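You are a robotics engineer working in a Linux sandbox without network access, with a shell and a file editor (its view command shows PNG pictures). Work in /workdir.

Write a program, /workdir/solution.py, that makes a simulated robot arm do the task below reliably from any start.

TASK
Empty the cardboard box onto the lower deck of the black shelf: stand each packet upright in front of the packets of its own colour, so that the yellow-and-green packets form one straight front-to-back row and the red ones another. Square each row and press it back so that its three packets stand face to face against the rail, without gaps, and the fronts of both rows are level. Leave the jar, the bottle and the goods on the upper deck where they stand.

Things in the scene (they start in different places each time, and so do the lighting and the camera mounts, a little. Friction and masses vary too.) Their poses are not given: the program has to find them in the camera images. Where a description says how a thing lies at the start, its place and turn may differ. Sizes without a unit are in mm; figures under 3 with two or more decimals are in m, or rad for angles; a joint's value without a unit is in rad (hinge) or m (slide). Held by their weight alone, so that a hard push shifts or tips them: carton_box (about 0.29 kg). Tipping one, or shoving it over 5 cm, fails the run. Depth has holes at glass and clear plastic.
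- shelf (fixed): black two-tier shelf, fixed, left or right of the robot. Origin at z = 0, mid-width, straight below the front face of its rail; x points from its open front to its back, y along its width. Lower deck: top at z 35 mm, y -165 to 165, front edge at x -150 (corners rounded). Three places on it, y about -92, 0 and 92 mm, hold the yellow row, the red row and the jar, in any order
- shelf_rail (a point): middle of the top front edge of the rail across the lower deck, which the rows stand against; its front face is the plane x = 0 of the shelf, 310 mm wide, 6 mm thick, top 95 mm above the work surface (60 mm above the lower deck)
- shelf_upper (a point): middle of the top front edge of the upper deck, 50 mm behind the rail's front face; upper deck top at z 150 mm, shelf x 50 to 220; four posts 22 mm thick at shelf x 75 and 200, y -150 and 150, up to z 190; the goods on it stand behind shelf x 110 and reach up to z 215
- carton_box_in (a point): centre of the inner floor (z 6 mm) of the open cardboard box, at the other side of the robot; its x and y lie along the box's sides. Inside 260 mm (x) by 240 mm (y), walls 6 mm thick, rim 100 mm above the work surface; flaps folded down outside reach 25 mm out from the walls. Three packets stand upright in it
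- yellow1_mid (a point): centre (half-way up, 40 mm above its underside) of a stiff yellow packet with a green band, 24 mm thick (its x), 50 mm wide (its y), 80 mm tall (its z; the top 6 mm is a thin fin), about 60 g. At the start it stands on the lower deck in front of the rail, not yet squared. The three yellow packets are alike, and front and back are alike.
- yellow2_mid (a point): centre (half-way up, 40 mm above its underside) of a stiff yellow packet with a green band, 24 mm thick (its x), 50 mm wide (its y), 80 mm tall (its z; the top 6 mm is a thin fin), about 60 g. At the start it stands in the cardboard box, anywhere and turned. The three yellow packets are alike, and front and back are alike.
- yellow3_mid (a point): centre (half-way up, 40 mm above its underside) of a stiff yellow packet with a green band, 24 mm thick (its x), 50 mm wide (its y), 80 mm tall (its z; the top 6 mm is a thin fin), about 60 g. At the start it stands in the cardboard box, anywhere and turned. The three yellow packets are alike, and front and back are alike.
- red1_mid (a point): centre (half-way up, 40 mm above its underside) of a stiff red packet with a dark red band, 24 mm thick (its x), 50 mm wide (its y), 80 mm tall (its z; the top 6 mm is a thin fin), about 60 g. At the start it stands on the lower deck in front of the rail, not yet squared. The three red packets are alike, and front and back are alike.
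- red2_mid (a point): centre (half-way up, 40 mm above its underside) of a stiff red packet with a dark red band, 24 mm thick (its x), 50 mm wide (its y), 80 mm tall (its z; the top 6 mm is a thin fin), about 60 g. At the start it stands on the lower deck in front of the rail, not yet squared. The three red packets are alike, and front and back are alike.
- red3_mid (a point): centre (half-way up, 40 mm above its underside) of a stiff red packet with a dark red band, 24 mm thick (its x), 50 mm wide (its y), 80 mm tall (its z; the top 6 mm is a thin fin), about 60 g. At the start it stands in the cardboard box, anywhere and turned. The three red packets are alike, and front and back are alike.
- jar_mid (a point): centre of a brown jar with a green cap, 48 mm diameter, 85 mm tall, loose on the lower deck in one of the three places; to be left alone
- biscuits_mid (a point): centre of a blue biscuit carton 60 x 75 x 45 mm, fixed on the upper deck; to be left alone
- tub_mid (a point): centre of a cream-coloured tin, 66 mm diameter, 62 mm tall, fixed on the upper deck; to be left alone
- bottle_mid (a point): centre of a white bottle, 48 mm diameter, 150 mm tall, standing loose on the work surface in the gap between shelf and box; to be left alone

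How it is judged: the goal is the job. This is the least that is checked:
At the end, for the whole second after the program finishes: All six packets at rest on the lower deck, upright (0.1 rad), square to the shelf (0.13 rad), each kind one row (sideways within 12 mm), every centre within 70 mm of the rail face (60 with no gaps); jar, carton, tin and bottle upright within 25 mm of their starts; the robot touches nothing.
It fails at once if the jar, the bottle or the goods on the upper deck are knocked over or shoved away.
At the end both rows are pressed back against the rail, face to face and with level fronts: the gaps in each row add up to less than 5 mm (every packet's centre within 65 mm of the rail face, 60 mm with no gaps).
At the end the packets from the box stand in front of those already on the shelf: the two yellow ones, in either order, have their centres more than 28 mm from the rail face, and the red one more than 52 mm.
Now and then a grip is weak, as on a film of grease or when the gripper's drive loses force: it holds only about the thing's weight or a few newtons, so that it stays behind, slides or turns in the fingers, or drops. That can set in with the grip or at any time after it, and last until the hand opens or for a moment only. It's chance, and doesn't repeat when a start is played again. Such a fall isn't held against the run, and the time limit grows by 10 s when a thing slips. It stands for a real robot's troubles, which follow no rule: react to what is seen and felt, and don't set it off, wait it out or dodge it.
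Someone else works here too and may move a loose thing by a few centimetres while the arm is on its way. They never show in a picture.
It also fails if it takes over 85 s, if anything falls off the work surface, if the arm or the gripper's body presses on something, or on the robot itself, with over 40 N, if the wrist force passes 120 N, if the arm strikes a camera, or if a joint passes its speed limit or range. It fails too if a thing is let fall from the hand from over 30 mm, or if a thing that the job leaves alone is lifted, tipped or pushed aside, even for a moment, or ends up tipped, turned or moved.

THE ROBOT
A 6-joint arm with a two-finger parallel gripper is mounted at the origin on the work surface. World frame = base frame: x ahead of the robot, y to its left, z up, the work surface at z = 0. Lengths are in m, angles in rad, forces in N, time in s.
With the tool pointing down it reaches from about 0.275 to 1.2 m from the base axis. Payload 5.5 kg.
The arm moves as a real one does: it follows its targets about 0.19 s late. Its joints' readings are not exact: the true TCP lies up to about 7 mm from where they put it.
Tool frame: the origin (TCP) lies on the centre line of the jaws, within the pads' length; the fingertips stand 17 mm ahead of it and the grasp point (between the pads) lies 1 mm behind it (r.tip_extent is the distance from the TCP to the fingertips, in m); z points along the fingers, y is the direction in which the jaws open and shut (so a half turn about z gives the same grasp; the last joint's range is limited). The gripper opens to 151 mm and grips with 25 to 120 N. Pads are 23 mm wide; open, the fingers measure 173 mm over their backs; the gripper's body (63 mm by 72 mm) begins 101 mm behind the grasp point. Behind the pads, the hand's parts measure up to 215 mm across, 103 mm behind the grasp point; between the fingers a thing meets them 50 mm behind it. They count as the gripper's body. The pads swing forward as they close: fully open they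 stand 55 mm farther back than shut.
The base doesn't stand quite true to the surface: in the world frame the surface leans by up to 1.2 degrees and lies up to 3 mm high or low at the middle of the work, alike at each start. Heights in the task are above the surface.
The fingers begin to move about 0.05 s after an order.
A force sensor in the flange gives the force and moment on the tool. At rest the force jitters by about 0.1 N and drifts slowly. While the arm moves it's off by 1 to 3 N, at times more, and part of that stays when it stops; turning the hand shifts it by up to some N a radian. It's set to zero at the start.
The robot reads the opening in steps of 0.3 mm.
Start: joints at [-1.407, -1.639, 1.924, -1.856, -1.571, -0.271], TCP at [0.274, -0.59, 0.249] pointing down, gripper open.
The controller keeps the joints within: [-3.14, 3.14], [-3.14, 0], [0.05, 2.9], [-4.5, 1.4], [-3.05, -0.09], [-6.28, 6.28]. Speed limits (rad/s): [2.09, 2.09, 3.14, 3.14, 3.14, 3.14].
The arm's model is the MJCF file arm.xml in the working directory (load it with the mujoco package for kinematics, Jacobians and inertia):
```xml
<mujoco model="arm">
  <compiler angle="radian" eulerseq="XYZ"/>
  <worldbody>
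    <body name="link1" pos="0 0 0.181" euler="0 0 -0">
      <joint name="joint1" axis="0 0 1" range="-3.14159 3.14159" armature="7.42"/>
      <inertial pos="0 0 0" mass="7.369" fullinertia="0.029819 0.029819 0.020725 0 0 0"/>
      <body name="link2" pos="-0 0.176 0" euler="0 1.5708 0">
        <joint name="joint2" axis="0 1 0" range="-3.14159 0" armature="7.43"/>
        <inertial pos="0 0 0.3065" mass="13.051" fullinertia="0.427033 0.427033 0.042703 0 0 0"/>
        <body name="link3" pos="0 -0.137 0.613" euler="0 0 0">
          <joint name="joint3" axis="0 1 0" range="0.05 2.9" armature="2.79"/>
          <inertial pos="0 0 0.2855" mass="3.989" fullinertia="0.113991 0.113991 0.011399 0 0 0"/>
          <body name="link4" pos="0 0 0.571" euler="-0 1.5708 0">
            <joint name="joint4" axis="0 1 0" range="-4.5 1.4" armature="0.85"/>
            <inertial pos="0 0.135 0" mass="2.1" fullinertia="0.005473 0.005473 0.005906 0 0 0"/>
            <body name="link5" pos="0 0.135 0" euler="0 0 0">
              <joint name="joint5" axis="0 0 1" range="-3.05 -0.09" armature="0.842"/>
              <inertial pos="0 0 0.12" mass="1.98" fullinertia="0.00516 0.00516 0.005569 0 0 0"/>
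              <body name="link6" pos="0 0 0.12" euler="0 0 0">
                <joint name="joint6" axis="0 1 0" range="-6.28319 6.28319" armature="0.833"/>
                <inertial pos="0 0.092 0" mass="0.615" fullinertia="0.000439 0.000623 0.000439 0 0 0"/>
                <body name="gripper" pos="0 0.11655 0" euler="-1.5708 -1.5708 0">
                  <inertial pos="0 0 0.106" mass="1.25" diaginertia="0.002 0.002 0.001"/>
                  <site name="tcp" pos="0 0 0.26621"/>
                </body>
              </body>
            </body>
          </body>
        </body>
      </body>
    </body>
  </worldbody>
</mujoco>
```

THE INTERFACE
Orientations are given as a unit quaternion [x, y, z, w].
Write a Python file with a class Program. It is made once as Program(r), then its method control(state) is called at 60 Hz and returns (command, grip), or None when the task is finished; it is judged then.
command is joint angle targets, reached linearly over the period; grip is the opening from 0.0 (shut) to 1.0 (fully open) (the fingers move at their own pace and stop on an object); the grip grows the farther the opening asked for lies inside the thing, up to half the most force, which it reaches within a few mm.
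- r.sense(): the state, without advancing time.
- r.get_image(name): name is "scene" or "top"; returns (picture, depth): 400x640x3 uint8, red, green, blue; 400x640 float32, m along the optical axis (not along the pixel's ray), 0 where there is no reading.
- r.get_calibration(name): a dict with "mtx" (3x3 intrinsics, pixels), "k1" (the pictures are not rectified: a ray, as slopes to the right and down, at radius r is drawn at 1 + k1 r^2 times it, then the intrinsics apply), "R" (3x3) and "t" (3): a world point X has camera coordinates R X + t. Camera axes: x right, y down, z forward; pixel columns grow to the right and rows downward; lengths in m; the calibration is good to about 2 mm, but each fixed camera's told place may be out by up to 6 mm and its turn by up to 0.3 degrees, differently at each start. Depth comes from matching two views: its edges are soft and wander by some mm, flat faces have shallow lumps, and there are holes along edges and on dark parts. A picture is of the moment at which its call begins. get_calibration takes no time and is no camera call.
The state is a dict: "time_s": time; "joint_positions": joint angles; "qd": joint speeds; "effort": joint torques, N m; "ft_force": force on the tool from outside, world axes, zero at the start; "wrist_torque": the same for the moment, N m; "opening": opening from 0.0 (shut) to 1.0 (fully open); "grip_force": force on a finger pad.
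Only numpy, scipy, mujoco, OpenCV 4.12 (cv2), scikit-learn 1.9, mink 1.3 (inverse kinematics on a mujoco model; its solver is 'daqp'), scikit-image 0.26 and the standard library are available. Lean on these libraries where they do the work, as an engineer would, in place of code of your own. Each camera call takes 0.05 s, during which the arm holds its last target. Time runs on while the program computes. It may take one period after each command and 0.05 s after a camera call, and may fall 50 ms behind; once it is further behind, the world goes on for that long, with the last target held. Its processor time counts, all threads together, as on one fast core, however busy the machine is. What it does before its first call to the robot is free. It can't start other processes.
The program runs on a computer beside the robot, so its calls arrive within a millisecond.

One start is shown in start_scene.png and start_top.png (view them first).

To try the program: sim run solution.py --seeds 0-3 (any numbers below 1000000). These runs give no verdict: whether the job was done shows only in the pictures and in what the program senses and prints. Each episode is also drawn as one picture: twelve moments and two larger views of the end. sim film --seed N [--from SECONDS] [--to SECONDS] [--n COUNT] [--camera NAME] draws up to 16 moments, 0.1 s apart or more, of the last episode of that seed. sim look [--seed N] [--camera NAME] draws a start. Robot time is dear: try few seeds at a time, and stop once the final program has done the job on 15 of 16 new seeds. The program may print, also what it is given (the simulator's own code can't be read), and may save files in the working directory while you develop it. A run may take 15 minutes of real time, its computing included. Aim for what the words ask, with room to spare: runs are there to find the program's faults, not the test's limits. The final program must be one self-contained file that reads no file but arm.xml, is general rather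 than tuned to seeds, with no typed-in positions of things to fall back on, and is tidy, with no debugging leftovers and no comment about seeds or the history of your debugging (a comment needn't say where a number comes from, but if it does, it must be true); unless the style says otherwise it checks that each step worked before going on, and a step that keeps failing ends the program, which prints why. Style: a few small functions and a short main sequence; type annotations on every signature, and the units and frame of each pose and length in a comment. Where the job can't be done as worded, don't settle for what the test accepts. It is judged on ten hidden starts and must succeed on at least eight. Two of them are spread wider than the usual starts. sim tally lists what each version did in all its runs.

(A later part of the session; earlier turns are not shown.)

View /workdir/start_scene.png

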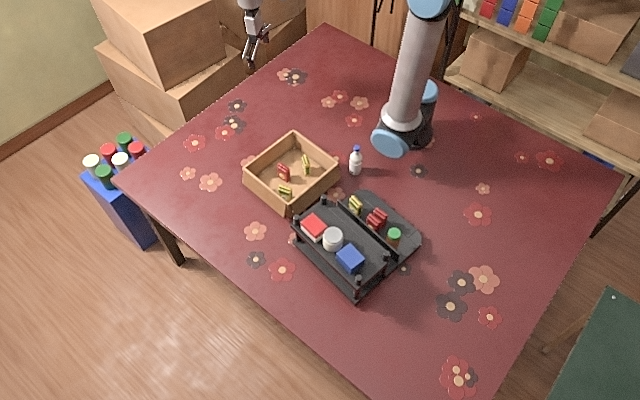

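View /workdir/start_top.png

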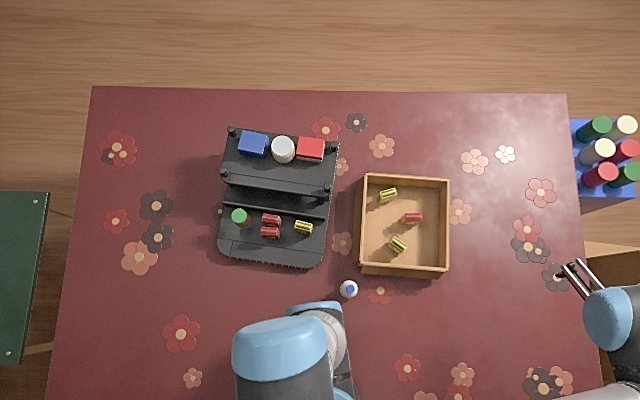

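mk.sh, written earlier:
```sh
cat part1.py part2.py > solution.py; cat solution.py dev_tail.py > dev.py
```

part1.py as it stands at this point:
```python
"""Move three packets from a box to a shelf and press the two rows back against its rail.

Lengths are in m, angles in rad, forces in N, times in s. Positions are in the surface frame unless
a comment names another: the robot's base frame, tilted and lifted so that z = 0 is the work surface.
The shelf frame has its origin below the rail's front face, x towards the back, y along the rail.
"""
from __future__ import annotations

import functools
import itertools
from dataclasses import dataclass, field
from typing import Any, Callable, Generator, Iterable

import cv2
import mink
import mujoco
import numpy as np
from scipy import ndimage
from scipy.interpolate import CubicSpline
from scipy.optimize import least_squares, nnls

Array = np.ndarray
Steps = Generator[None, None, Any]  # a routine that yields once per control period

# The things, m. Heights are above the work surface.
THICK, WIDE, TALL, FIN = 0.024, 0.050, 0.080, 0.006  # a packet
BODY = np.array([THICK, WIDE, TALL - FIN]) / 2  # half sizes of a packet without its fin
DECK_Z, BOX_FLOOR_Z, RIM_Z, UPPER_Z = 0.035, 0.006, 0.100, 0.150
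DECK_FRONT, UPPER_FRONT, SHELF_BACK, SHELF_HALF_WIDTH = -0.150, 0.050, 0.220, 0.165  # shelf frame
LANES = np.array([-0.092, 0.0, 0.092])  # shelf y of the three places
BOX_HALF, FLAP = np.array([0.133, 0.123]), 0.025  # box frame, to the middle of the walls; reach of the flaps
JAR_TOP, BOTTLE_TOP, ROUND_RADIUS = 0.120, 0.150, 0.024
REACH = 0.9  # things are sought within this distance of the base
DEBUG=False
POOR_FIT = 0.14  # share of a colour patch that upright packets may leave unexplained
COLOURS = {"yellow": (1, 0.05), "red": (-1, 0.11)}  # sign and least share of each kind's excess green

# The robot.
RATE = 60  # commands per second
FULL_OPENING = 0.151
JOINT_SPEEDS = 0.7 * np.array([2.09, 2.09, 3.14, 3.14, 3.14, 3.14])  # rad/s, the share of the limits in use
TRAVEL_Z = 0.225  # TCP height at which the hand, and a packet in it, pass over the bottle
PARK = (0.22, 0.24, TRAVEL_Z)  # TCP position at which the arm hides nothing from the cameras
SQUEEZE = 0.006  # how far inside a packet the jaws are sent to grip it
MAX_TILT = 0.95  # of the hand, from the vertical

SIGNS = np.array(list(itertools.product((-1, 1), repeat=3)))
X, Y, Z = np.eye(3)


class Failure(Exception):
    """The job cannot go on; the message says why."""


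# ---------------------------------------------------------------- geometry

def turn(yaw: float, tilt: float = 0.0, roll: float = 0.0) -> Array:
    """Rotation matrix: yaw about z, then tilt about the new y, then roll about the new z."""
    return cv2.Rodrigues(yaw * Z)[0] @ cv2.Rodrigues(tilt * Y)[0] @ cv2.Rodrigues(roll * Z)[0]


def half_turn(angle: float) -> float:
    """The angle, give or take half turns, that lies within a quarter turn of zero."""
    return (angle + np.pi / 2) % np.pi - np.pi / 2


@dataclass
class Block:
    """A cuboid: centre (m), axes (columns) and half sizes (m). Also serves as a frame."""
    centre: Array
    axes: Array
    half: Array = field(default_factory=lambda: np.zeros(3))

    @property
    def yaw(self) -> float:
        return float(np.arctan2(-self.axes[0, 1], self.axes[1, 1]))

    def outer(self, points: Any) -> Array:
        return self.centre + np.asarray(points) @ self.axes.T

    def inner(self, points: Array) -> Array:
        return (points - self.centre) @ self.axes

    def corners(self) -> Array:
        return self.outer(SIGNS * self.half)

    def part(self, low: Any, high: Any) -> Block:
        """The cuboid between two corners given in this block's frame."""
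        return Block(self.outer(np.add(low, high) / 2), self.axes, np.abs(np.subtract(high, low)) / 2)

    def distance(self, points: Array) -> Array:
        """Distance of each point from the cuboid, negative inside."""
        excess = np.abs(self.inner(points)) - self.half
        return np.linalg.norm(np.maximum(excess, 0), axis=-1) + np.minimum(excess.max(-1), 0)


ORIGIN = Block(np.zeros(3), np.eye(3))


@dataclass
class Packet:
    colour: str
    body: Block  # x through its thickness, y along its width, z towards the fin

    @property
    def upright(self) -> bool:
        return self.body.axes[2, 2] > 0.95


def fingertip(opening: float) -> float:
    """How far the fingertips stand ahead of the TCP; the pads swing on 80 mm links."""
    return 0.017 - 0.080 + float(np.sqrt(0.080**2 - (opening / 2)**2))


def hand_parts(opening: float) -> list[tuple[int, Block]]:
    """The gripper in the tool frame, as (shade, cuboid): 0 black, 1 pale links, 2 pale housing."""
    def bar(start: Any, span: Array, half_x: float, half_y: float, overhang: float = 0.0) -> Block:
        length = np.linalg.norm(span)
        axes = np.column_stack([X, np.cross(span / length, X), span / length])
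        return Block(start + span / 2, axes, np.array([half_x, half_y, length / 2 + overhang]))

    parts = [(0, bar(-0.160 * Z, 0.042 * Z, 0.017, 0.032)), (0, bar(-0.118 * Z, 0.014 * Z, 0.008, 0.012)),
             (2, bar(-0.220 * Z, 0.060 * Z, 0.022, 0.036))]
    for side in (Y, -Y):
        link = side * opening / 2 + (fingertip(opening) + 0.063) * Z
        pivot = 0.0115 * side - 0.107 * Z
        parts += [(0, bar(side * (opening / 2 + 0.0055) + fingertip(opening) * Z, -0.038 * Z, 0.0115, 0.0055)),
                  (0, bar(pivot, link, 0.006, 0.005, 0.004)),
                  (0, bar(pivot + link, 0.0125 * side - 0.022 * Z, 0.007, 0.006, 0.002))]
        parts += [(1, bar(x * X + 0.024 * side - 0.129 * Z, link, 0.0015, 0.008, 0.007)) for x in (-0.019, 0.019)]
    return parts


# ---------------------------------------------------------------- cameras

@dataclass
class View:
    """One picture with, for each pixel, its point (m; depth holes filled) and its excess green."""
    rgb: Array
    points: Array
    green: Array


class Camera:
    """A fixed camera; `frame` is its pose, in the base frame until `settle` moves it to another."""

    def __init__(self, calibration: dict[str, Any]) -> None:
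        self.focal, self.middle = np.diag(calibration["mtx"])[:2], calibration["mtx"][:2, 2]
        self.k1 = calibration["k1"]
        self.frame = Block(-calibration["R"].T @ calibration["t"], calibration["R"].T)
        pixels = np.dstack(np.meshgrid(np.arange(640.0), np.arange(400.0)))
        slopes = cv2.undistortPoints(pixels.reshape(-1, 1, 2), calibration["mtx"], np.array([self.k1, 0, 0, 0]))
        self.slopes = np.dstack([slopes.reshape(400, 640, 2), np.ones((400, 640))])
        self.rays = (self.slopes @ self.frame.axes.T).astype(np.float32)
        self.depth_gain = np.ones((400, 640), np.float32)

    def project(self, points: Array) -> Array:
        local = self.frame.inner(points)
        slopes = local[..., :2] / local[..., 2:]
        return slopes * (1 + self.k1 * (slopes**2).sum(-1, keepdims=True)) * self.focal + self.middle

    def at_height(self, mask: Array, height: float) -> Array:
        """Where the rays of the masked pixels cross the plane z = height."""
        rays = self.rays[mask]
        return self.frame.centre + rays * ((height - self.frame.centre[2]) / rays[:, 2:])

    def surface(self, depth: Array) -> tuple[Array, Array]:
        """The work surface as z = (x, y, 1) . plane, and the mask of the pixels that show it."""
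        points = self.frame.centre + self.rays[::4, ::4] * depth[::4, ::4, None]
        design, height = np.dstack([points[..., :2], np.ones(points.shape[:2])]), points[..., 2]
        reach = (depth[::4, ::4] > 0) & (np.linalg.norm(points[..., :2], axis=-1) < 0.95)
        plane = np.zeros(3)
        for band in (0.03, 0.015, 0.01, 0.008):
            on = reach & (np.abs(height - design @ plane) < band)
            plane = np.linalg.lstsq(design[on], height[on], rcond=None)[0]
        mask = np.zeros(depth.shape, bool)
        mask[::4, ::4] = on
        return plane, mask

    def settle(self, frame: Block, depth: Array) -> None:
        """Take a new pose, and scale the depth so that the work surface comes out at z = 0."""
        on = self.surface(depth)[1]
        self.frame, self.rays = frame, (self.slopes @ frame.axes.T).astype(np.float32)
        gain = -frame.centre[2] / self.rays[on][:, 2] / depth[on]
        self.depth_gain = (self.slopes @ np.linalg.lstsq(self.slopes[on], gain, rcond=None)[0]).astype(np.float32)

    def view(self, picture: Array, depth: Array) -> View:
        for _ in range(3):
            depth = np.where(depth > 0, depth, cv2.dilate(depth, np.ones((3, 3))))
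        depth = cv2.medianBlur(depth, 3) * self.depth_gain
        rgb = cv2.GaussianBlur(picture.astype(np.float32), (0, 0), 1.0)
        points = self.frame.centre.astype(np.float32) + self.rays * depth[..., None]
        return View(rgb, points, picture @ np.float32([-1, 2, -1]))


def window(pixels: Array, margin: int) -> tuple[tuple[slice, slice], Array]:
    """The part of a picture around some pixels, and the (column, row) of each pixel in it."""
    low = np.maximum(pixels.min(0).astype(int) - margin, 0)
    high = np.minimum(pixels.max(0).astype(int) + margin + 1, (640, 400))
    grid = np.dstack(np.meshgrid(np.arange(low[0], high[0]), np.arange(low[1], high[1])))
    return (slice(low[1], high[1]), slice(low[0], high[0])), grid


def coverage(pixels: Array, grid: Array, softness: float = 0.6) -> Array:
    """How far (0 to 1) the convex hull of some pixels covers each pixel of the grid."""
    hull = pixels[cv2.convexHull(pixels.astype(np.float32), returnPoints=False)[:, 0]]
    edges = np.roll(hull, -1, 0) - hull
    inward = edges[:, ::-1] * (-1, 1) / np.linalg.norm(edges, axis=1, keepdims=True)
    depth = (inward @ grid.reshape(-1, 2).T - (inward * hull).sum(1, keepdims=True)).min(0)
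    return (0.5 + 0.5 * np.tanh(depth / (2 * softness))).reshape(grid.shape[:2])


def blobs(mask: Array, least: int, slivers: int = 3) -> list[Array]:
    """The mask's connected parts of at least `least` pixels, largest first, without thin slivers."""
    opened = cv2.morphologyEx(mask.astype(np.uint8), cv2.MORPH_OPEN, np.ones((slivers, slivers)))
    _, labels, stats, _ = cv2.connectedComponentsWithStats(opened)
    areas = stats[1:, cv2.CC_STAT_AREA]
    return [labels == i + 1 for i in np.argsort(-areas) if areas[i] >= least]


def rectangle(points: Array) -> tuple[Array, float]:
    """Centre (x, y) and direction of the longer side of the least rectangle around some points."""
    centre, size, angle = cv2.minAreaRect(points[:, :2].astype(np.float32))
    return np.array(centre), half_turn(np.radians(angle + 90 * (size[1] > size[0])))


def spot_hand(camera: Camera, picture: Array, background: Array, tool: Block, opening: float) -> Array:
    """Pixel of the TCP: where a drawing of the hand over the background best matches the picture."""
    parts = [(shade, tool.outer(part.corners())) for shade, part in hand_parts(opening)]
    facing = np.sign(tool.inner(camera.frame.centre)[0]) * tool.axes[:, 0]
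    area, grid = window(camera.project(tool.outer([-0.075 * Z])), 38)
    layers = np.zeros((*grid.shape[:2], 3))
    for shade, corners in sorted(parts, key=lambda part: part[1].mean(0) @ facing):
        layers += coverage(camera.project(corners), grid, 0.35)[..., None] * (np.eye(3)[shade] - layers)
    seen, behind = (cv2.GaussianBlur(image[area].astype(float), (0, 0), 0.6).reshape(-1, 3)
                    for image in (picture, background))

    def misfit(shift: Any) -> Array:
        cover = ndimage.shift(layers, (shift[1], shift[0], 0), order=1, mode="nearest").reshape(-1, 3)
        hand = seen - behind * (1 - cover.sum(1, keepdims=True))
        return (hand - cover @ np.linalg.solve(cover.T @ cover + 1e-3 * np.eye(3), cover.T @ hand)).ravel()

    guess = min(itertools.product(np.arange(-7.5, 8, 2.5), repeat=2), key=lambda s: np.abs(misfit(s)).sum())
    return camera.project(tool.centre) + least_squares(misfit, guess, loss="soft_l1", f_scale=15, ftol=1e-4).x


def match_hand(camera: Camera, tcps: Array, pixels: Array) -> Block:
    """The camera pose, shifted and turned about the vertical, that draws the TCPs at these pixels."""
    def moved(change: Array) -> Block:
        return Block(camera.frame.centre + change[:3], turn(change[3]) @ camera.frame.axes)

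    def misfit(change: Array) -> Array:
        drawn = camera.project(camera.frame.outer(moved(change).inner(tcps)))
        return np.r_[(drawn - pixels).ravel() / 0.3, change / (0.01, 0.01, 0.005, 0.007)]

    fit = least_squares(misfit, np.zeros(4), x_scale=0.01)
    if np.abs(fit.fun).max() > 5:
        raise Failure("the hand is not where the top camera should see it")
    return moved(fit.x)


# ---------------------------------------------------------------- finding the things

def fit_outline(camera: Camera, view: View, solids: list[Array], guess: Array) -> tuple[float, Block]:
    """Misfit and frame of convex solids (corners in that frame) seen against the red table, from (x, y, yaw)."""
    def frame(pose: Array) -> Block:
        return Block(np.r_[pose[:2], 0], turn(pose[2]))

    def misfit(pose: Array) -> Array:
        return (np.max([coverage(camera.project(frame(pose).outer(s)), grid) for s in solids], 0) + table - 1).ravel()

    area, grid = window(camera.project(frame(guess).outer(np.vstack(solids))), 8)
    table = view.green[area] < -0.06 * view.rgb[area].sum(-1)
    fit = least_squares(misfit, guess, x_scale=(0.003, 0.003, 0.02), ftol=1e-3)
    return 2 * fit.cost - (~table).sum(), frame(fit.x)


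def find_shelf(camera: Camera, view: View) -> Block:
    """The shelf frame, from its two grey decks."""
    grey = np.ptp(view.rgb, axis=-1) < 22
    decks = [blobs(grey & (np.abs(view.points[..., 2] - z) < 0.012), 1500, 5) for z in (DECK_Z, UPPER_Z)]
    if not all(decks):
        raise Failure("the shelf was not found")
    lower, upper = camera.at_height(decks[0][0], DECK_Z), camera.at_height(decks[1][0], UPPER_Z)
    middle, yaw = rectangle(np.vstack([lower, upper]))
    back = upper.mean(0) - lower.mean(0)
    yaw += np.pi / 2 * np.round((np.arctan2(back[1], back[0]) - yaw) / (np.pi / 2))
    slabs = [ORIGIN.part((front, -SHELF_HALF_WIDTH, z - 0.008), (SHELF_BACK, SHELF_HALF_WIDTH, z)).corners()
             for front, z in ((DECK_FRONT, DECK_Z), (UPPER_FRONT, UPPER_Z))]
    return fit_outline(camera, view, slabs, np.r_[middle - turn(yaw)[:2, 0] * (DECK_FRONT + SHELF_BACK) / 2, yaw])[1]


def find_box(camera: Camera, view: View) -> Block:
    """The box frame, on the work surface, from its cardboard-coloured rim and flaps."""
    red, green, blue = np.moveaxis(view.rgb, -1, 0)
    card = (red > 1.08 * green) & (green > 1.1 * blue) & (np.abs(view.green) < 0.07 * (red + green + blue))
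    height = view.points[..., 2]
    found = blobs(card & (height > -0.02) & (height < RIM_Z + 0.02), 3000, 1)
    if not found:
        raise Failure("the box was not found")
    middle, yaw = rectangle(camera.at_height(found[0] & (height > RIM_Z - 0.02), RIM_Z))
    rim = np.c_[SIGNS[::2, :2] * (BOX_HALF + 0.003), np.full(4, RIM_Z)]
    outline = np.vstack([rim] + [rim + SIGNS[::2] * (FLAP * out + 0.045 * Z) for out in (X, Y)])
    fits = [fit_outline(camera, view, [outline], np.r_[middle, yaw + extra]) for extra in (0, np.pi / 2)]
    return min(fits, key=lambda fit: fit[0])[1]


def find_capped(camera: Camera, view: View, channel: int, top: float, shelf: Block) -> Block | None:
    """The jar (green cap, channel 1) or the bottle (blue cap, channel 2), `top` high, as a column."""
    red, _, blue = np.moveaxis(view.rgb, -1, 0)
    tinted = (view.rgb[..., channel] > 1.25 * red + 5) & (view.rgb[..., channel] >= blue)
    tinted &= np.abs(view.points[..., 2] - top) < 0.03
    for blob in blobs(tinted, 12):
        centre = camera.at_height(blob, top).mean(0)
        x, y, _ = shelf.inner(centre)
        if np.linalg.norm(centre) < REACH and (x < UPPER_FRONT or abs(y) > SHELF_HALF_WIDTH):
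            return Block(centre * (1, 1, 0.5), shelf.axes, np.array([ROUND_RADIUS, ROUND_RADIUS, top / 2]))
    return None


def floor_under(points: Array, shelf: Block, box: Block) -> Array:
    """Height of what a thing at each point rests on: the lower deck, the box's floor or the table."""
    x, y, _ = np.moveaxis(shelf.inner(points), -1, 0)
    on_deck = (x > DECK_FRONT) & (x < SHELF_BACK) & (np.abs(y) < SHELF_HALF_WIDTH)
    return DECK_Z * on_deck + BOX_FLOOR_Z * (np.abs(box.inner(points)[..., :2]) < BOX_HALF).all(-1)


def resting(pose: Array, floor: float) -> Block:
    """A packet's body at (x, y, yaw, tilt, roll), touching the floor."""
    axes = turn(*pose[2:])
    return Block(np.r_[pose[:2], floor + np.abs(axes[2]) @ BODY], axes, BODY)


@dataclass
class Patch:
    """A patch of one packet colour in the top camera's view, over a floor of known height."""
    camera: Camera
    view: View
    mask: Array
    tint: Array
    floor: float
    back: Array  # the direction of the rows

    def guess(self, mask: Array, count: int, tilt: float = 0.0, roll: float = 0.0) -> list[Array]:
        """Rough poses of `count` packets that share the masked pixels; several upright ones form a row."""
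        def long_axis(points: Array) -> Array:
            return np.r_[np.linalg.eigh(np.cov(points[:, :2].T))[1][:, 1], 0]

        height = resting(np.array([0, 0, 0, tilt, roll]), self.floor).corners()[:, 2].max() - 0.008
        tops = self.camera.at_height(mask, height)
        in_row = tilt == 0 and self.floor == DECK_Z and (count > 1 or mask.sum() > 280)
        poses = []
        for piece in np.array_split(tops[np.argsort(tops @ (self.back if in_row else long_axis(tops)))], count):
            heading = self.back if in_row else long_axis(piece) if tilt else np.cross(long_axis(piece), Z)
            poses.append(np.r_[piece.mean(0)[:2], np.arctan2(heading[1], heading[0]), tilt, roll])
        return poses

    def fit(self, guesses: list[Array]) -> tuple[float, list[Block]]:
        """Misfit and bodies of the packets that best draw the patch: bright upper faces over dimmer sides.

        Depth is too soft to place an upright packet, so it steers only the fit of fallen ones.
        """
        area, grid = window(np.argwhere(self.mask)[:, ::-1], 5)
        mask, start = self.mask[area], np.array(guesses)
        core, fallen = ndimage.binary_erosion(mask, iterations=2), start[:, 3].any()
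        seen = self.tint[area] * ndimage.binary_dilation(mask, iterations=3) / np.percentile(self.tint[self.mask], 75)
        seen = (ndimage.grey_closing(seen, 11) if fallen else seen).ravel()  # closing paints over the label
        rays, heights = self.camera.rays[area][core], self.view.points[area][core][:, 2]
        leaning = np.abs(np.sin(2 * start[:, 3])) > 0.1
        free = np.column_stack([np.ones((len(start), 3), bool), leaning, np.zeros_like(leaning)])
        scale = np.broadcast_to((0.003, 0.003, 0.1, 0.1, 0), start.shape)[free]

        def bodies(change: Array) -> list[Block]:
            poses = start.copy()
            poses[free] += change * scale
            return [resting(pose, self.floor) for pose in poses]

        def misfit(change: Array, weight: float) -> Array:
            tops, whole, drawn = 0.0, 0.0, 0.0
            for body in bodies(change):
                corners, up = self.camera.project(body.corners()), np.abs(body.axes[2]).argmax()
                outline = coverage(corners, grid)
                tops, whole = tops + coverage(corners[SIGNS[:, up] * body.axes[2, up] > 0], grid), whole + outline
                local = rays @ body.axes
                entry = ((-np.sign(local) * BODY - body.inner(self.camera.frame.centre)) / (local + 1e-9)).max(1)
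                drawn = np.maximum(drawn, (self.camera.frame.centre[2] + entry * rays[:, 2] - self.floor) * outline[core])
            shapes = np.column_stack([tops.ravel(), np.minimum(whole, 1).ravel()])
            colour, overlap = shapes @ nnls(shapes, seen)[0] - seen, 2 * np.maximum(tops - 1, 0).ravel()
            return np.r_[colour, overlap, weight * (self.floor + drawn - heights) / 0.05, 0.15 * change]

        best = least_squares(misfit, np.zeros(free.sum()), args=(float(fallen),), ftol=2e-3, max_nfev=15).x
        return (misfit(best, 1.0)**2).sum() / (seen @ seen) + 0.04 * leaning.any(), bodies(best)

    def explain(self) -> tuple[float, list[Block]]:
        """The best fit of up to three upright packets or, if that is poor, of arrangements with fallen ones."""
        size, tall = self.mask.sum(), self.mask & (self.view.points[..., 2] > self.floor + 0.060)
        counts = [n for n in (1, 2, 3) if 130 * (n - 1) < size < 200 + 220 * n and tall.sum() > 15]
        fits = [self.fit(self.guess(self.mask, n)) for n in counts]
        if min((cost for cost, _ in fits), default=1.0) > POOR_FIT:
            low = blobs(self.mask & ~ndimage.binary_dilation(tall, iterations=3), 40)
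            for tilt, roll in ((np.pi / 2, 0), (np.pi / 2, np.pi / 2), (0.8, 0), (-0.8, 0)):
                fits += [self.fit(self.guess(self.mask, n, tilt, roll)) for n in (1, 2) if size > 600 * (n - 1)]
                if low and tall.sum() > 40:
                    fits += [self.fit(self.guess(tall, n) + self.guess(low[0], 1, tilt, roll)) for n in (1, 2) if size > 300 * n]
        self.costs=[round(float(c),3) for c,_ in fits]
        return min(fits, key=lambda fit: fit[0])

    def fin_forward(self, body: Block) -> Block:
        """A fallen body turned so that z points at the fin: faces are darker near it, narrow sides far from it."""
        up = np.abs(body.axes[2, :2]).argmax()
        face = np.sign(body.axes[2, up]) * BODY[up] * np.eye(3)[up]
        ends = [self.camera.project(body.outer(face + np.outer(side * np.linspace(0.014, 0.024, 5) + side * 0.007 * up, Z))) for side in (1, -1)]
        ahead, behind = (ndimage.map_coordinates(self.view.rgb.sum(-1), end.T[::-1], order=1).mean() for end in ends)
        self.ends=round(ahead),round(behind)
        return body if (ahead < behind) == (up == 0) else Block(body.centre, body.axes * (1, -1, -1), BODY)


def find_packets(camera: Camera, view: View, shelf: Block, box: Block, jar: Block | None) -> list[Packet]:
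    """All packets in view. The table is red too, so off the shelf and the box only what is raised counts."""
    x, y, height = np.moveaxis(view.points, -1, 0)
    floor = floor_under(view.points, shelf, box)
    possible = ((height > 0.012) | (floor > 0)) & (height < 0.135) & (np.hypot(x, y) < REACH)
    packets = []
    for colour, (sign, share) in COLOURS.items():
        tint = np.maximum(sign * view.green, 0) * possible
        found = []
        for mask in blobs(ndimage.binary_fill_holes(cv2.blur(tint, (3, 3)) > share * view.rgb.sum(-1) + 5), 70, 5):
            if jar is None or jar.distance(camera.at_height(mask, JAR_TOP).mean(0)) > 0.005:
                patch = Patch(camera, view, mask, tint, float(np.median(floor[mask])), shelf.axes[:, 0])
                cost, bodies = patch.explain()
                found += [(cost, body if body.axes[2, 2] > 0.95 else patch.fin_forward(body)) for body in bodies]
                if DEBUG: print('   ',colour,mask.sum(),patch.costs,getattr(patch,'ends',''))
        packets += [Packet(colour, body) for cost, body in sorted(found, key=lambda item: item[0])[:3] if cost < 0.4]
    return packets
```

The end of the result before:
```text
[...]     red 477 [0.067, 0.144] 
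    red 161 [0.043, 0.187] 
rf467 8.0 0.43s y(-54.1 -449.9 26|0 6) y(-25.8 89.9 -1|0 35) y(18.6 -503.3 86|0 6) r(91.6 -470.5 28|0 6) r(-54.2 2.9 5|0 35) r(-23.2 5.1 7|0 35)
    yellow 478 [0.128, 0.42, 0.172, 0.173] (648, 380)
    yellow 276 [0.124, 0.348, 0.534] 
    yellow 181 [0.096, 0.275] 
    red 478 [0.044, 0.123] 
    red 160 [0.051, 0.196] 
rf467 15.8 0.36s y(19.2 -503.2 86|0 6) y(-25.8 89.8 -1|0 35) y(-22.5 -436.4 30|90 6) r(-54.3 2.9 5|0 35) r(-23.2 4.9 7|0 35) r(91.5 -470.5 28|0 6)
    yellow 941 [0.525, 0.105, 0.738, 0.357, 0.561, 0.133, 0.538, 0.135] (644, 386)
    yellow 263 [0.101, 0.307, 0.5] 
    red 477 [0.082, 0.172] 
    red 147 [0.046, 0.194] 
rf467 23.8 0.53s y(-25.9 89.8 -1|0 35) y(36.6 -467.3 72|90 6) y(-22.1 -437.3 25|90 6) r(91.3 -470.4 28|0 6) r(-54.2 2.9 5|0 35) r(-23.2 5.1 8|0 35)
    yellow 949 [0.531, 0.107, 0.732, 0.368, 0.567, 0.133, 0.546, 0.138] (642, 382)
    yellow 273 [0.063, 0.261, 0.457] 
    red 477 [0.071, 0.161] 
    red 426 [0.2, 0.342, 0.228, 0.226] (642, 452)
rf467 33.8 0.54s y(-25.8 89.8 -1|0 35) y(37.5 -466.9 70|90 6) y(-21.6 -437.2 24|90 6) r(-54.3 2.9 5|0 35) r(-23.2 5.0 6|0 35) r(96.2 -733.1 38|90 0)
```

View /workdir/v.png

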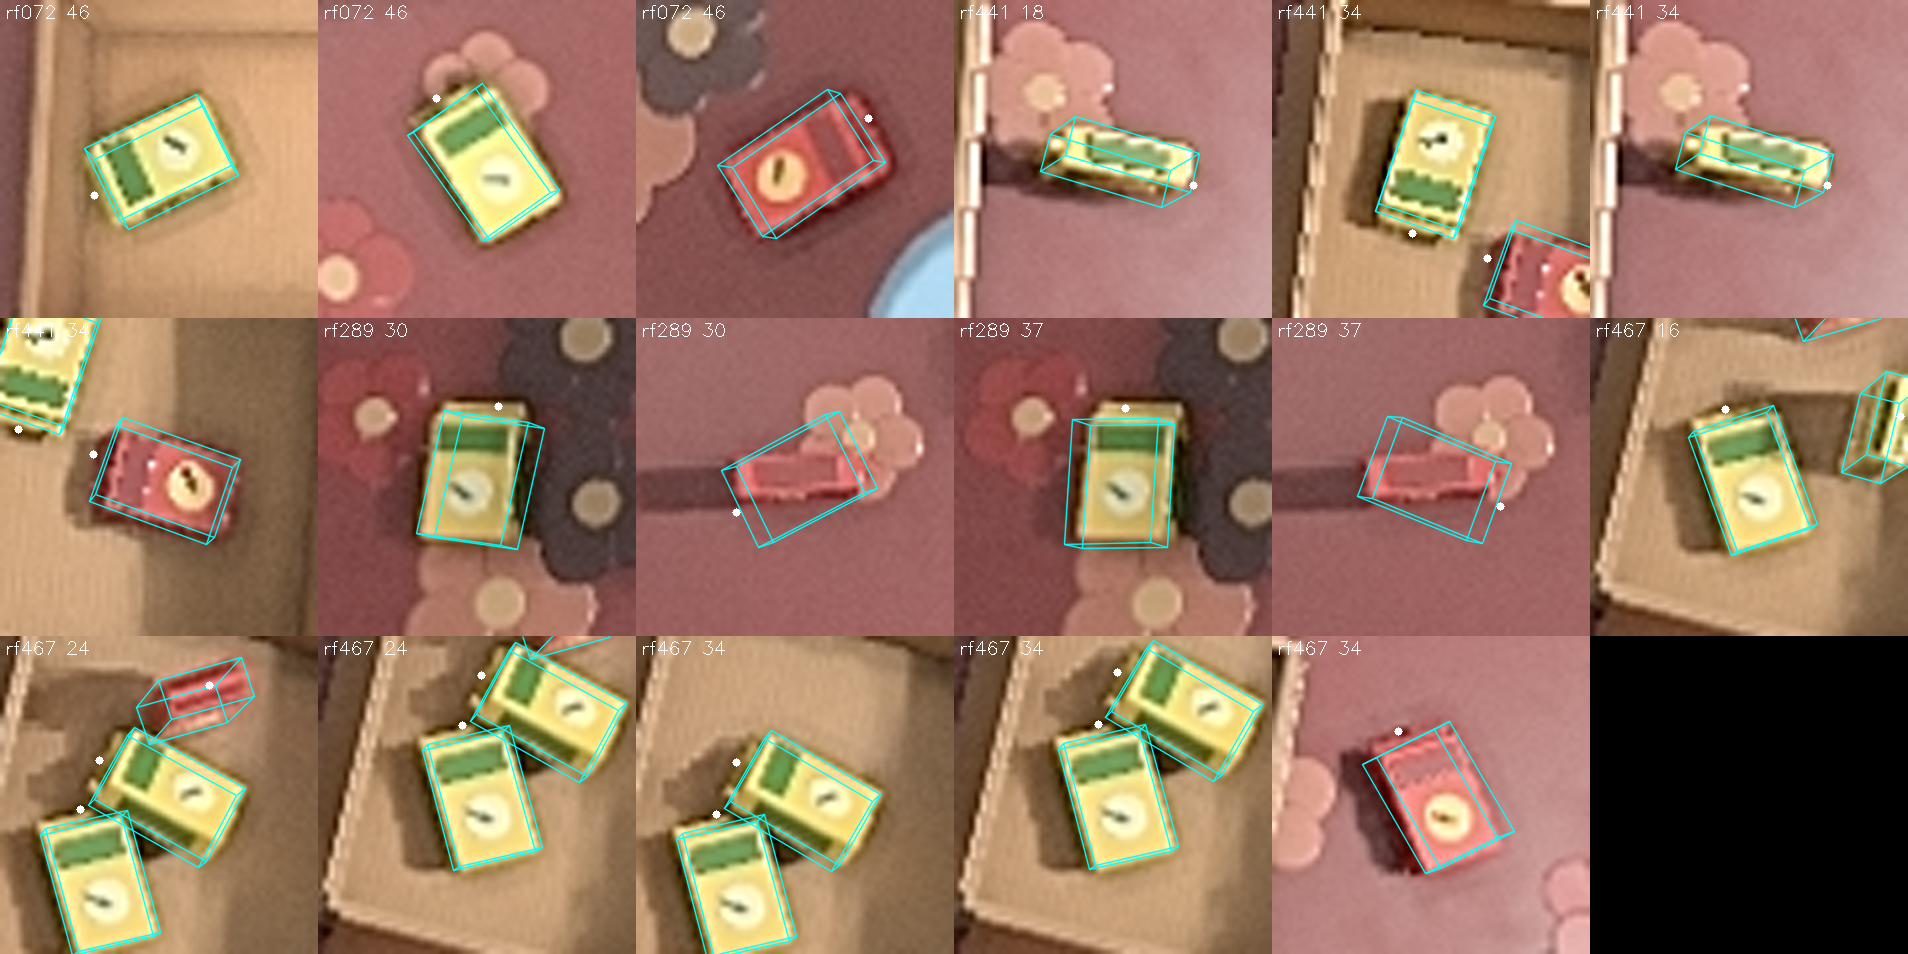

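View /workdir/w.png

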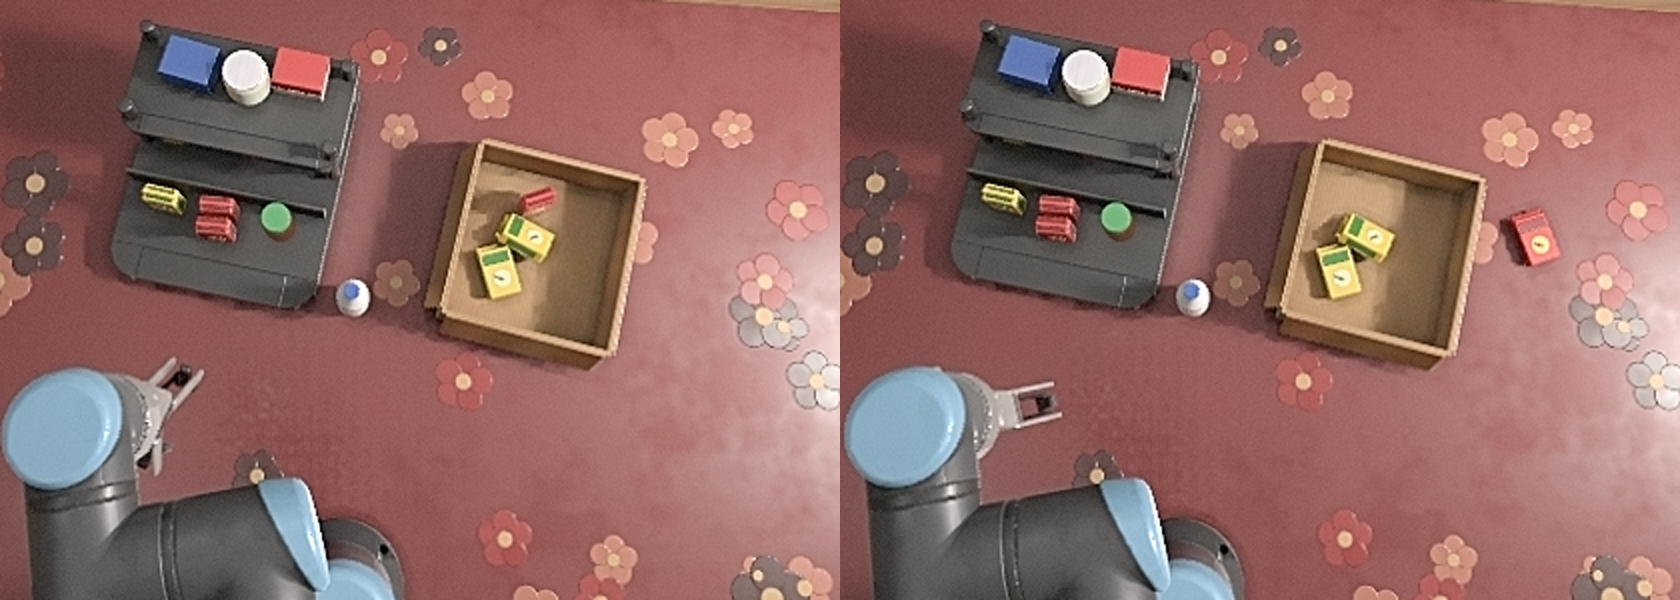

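```bash
cd /workdir; python - <<'E'
s=open('part1.py').read()
a=s.index("        def misfit(change: Array, weight"); b=s.index("    def explain")
s=s[:a]+'''        def misfit(change: Array) -> Array:
            tops, whole, slope = 0.0, 0.0, np.zeros(0)
            for body, leans in zip(bodies(change), leaning):
                corners, up = self.camera.project(body.corners()), np.abs(body.axes[2]).argmax()
                tops = tops + coverage(corners[SIGNS[:, up] * body.axes[2, up] > 0], grid)
                whole = whole + (outline := coverage(corners, grid))
                if leans:
                    slope = np.r_[slope, body.distance(points) * outline[core] / 0.03]
            shapes = np.column_stack([tops.ravel(), np.minimum(whole, 1).ravel()])
            return np.r_[shapes @ nnls(shapes, seen)[0] - seen, 2 * np.maximum(tops - 1, 0).ravel(), slope, 0.15 * change]

        fit = least_squares(misfit, np.zeros(free.sum()), ftol=2e-3, max_nfev=15)
        top = max(body.corners()[:, 2].max() for body in bodies(fit.x))
        too_high = (top - np.percentile(points[:, 2], 92)) / 0.045
        return 2 * fit.cost / (seen @ seen) + too_high**2 + 0.03 * leaning.any(), bodies(fit.x)

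'''+s[b:]
s=s.replace("        rays, heights = self.camera.rays[area][core], self.view.points[area][core][:, 2]\n","        points = self.view.points[area][core]\n")
s=s.replace("so it steers only the fit of fallen ones.","so it steers only leaning ones, and judges the height of all.").replace("to place an upright packet","to place a packet")
s=s.replace("/ np.percentile(self.tint[self.mask], 75)","/ (np.percentile(self.tint[self.mask], 75) + 1)")
s=s.replace('''        tint = np.maximum(sign * view.green, 0) * possible
''','''        coloured = possible & (cv2.blur(sign * view.green, (3, 3)) > share * view.rgb.sum(-1) + 5)
        tint = np.maximum(sign * (view.green - table), 0)
''').replace("blobs(ndimage.binary_fill_holes(cv2.blur(tint, (3, 3)) > share * view.rgb.sum(-1) + 5), 70, 5)","blobs(ndimage.binary_fill_holes(coloured), 70, 5)")
s=s.replace('''    packets = []
    for colour, (sign''','''    table = -1.0 * cv2.medianBlur(np.clip(-view.green, 0, 255).astype(np.uint8), 51) * (floor == 0)
    packets = []
    for colour, (sign''').replace("POOR_FIT = 0.14","POOR_FIT = 0.12")
open('part1.py','w').write(s)
E
sh mk.sh; export OMP_NUM_THREADS=1; python tf.py r387:0,-1 rf072:0,-1 rf441:0,1,-1 rf289:0,-2,-1 rf467:0,1,-1
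```

View /workdir/v.png

```text
    yellow 299 [0.035, 0.154, 0.332] 
    yellow 198 [0.04, 0.298] 
    yellow 193 [0.042, 0.326] 
    red 506 [0.02, 0.069] 
    red 127 [0.052] 
r387 8.9 0.32s y(-28.4 -3.3 7|0 35) y(84.2 -535.1 72|0 6) y(-62.5 -522.4 23|0 6) r(-61.8 -90.5 3|0 35) r(-29.1 -90.6 3|0 35) r(32.5 -455.6 83|0 6)
    yellow 762 [0.022] 
    red 590 [0.043, 0.027] 
r387 55.8 0.18s y(-58.5 -3.6 0|0 35) y(-34.5 -3.0 0|0 35) y(-10.1 -4.2 -1|0 35) r(-57.1 -90.5 -1|0 35) r(-33.2 -92.2 -1|0 35) r(-9.3 -91.0 -1|0 35)
    yellow 351 [0.054, 0.081, 0.223] 
    yellow 230 [0.045, 0.151] 
    yellow 207 [0.027, 0.209] 
    red 460 [0.046, 0.064] 
    red 139 [0.035, 0.172] 
rf072 9.6 0.31s y(96.6 422.7 -68|0 6) y(-37.6 432.9 16|0 6) y(-33.4 -92.2 -2|0 35) r(22.4 336.0 -66|0 6) r(-59.9 0.0 3|0 35) r(-22.4 -3.4 -4|0 35)
    yellow 480 [0.096, 0.517, 0.451, 0.428] (351, 593)
    yellow 401 [0.161, 0.646, 0.495, 0.513] (658, 407)
    yellow 352 [0.053, 0.081, 0.226] 
    red 461 [0.049, 0.067] 
    red 425 [0.142, 0.621, 0.631, 0.178] (523, 316)
rf072 46.4 0.38s y(-33.4 -92.2 -2|0 35) y(80.6 442.5 -72|90 6) y(-262.6 -45.9 24|90 0) r(-59.9 0.0 3|0 35) r(-22.4 -3.4 -4|0 35) r(-165.9 658.9 -68|90 0)
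    yellow 258 [0.044, 0.192] 
    yellow 177 [0.038, 0.193] 
    yellow 165 [0.031, 0.273] 
    red 444 [0.026, 0.08] 
    red 150 [0.053, 0.266] 
rf441 8.1 0.24s y(31.5 -477.6 -7|0 6) y(117.2 -490.4 -12|0 6) y(-25.4 -1.1 -3|0 35) r(-59.0 -92.4 4|0 35) r(-26.1 -91.7 7|0 35) r(-0.4 -592.7 81|0 6)
    yellow 259 [0.037, 0.187] 
    yellow 181 [0.563, 0.198, 0.274, 0.281] (536, 641)
    yellow 172 [0.038, 0.211] 
    red 439 [0.019, 0.073] 
    red 153 [0.058, 0.265] 
rf441 18.3 0.26s y(-25.4 -1.1 -3|0 35) y(117.1 -490.3 -12|0 6) y(36.0 -764.4 -67|90 0) r(-59.1 -92.4 3|0 35) r(-26.1 -91.7 7|0 35) r(-0.3 -592.6 81|0 6)
    yellow 428 [0.138, 0.622, 0.269, 0.637] (374, 605)
    yellow 254 [0.048, 0.193] 
    yellow 181 [0.502, 0.197, 0.262, 0.32] (537, 640)
    red 452 [0.144, 0.649, 0.453, 0.549] (374, 496)
    red 442 [0.019, 0.071] 
rf441 34.5 0.32s y(-25.4 -1.2 -3|0 35) y(83.6 -481.0 -19|90 6) y(36.1 -764.5 -67|90 0) r(-59.1 -92.3 3|0 35) r(-26.0 -91.8 7|0 35) r(11.2 -554.7 71|90 6)
    yellow 255 [0.028, 0.167] 
    yellow 221 [0.047, 0.091] 
    yellow 202 [0.034, 0.183] 
    red 448 [0.019, 0.072] 
    red 159 [0.038, 0.179] 
rf289 11.0 0.25s y(-31.0 -89.6 -2|0 35) y(19.5 643.1 -4|0 6) y(78.8 666.7 37|0 6) r(-60.6 95.6 2|0 35) r(-28.8 95.6 -3|0 35) r(-63.8 681.7 3|0 6)
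    yellow 371 [0.247, 0.639, 0.567, 0.653] (534, 333)
    yellow 243 [0.029, 0.17] 
    yellow 219 [0.048, 0.096] 
    red 447 [0.017, 0.07] 
    red 297 [0.68, 0.143, 0.518, 0.455] (406, 444)
rf289 30.1 0.34s y(-30.9 -89.6 -2|0 35) y(78.7 666.6 37|0 6) y(-63.4 942.7 -7|90 0) r(-60.7 95.6 2|0 35) r(-28.9 95.5 -3|0 35) r(-121.0 327.4 -43|90 0)
    yellow 356 [0.248, 0.64, 0.585, 0.664] (536, 325)
    yellow 250 [0.027, 0.17] 
    yellow 214 [0.052, 0.096] 
    red 447 [0.017, 0.069] 
    red 303 [0.663, 0.131, 0.565, 0.42] (403, 445)
rf289 37.3 0.32s y(-30.9 -89.7 -1|0 35) y(78.1 665.7 37|0 6) y(-62.7 941.6 -12|90 0) r(-60.7 95.5 2|0 35) r(-28.9 95.5 -3|0 35) r(-120.9 327.0 -43|90 0)
    yellow 267 [0.037, 0.173, 0.364] 
    yellow 188 [0.03, 0.186] 
    yellow 166 [0.026, 0.237] 
    red 477 [0.017, 0.072] 
    red 161 [0.021, 0.153] 
rf467 8.0 0.34s y(-54.1 -449.9 26|0 6) y(18.6 -503.3 86|0 6) y(-25.8 89.9 -1|0 35) r(-54.2 2.9 5|0 35) r(-23.2 5.0 7|0 35) r(91.6 -470.5 28|0 6)
    yellow 478 [0.118, 0.629, 0.535, 0.468] (650, 380)
    yellow 269 [0.039, 0.175, 0.366] 
    yellow 181 [0.032, 0.2] 
    red 478 [0.02, 0.075] 
    red 160 [0.021, 0.158] 
rf467 15.8 0.35s y(19.2 -503.2 86|0 6) y(-25.8 89.8 -1|0 35) y(-22.5 -436.6 30|90 6) r(-54.3 2.9 5|0 35) r(-23.2 4.9 7|0 35) r(91.5 -470.5 28|0 6)
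    yellow 945 [0.581, 0.242, 0.585, 0.278, 0.482, 0.226, 0.562, 0.242] (649, 383)
    yellow 272 [0.036, 0.173, 0.372] 
    red 477 [0.024, 0.079] 
    red 428 [0.221, 0.467, 0.394, 0.451] (627, 458)
rf467 33.8 0.53s y(-25.8 89.8 -1|0 35) y(35.0 -465.7 75|71 6) y(-23.6 -435.5 20|117 6) r(-54.3 2.9 5|0 35) r(-23.2 5.0 6|0 35) r(93.5 -731.5 35|90 0)
```

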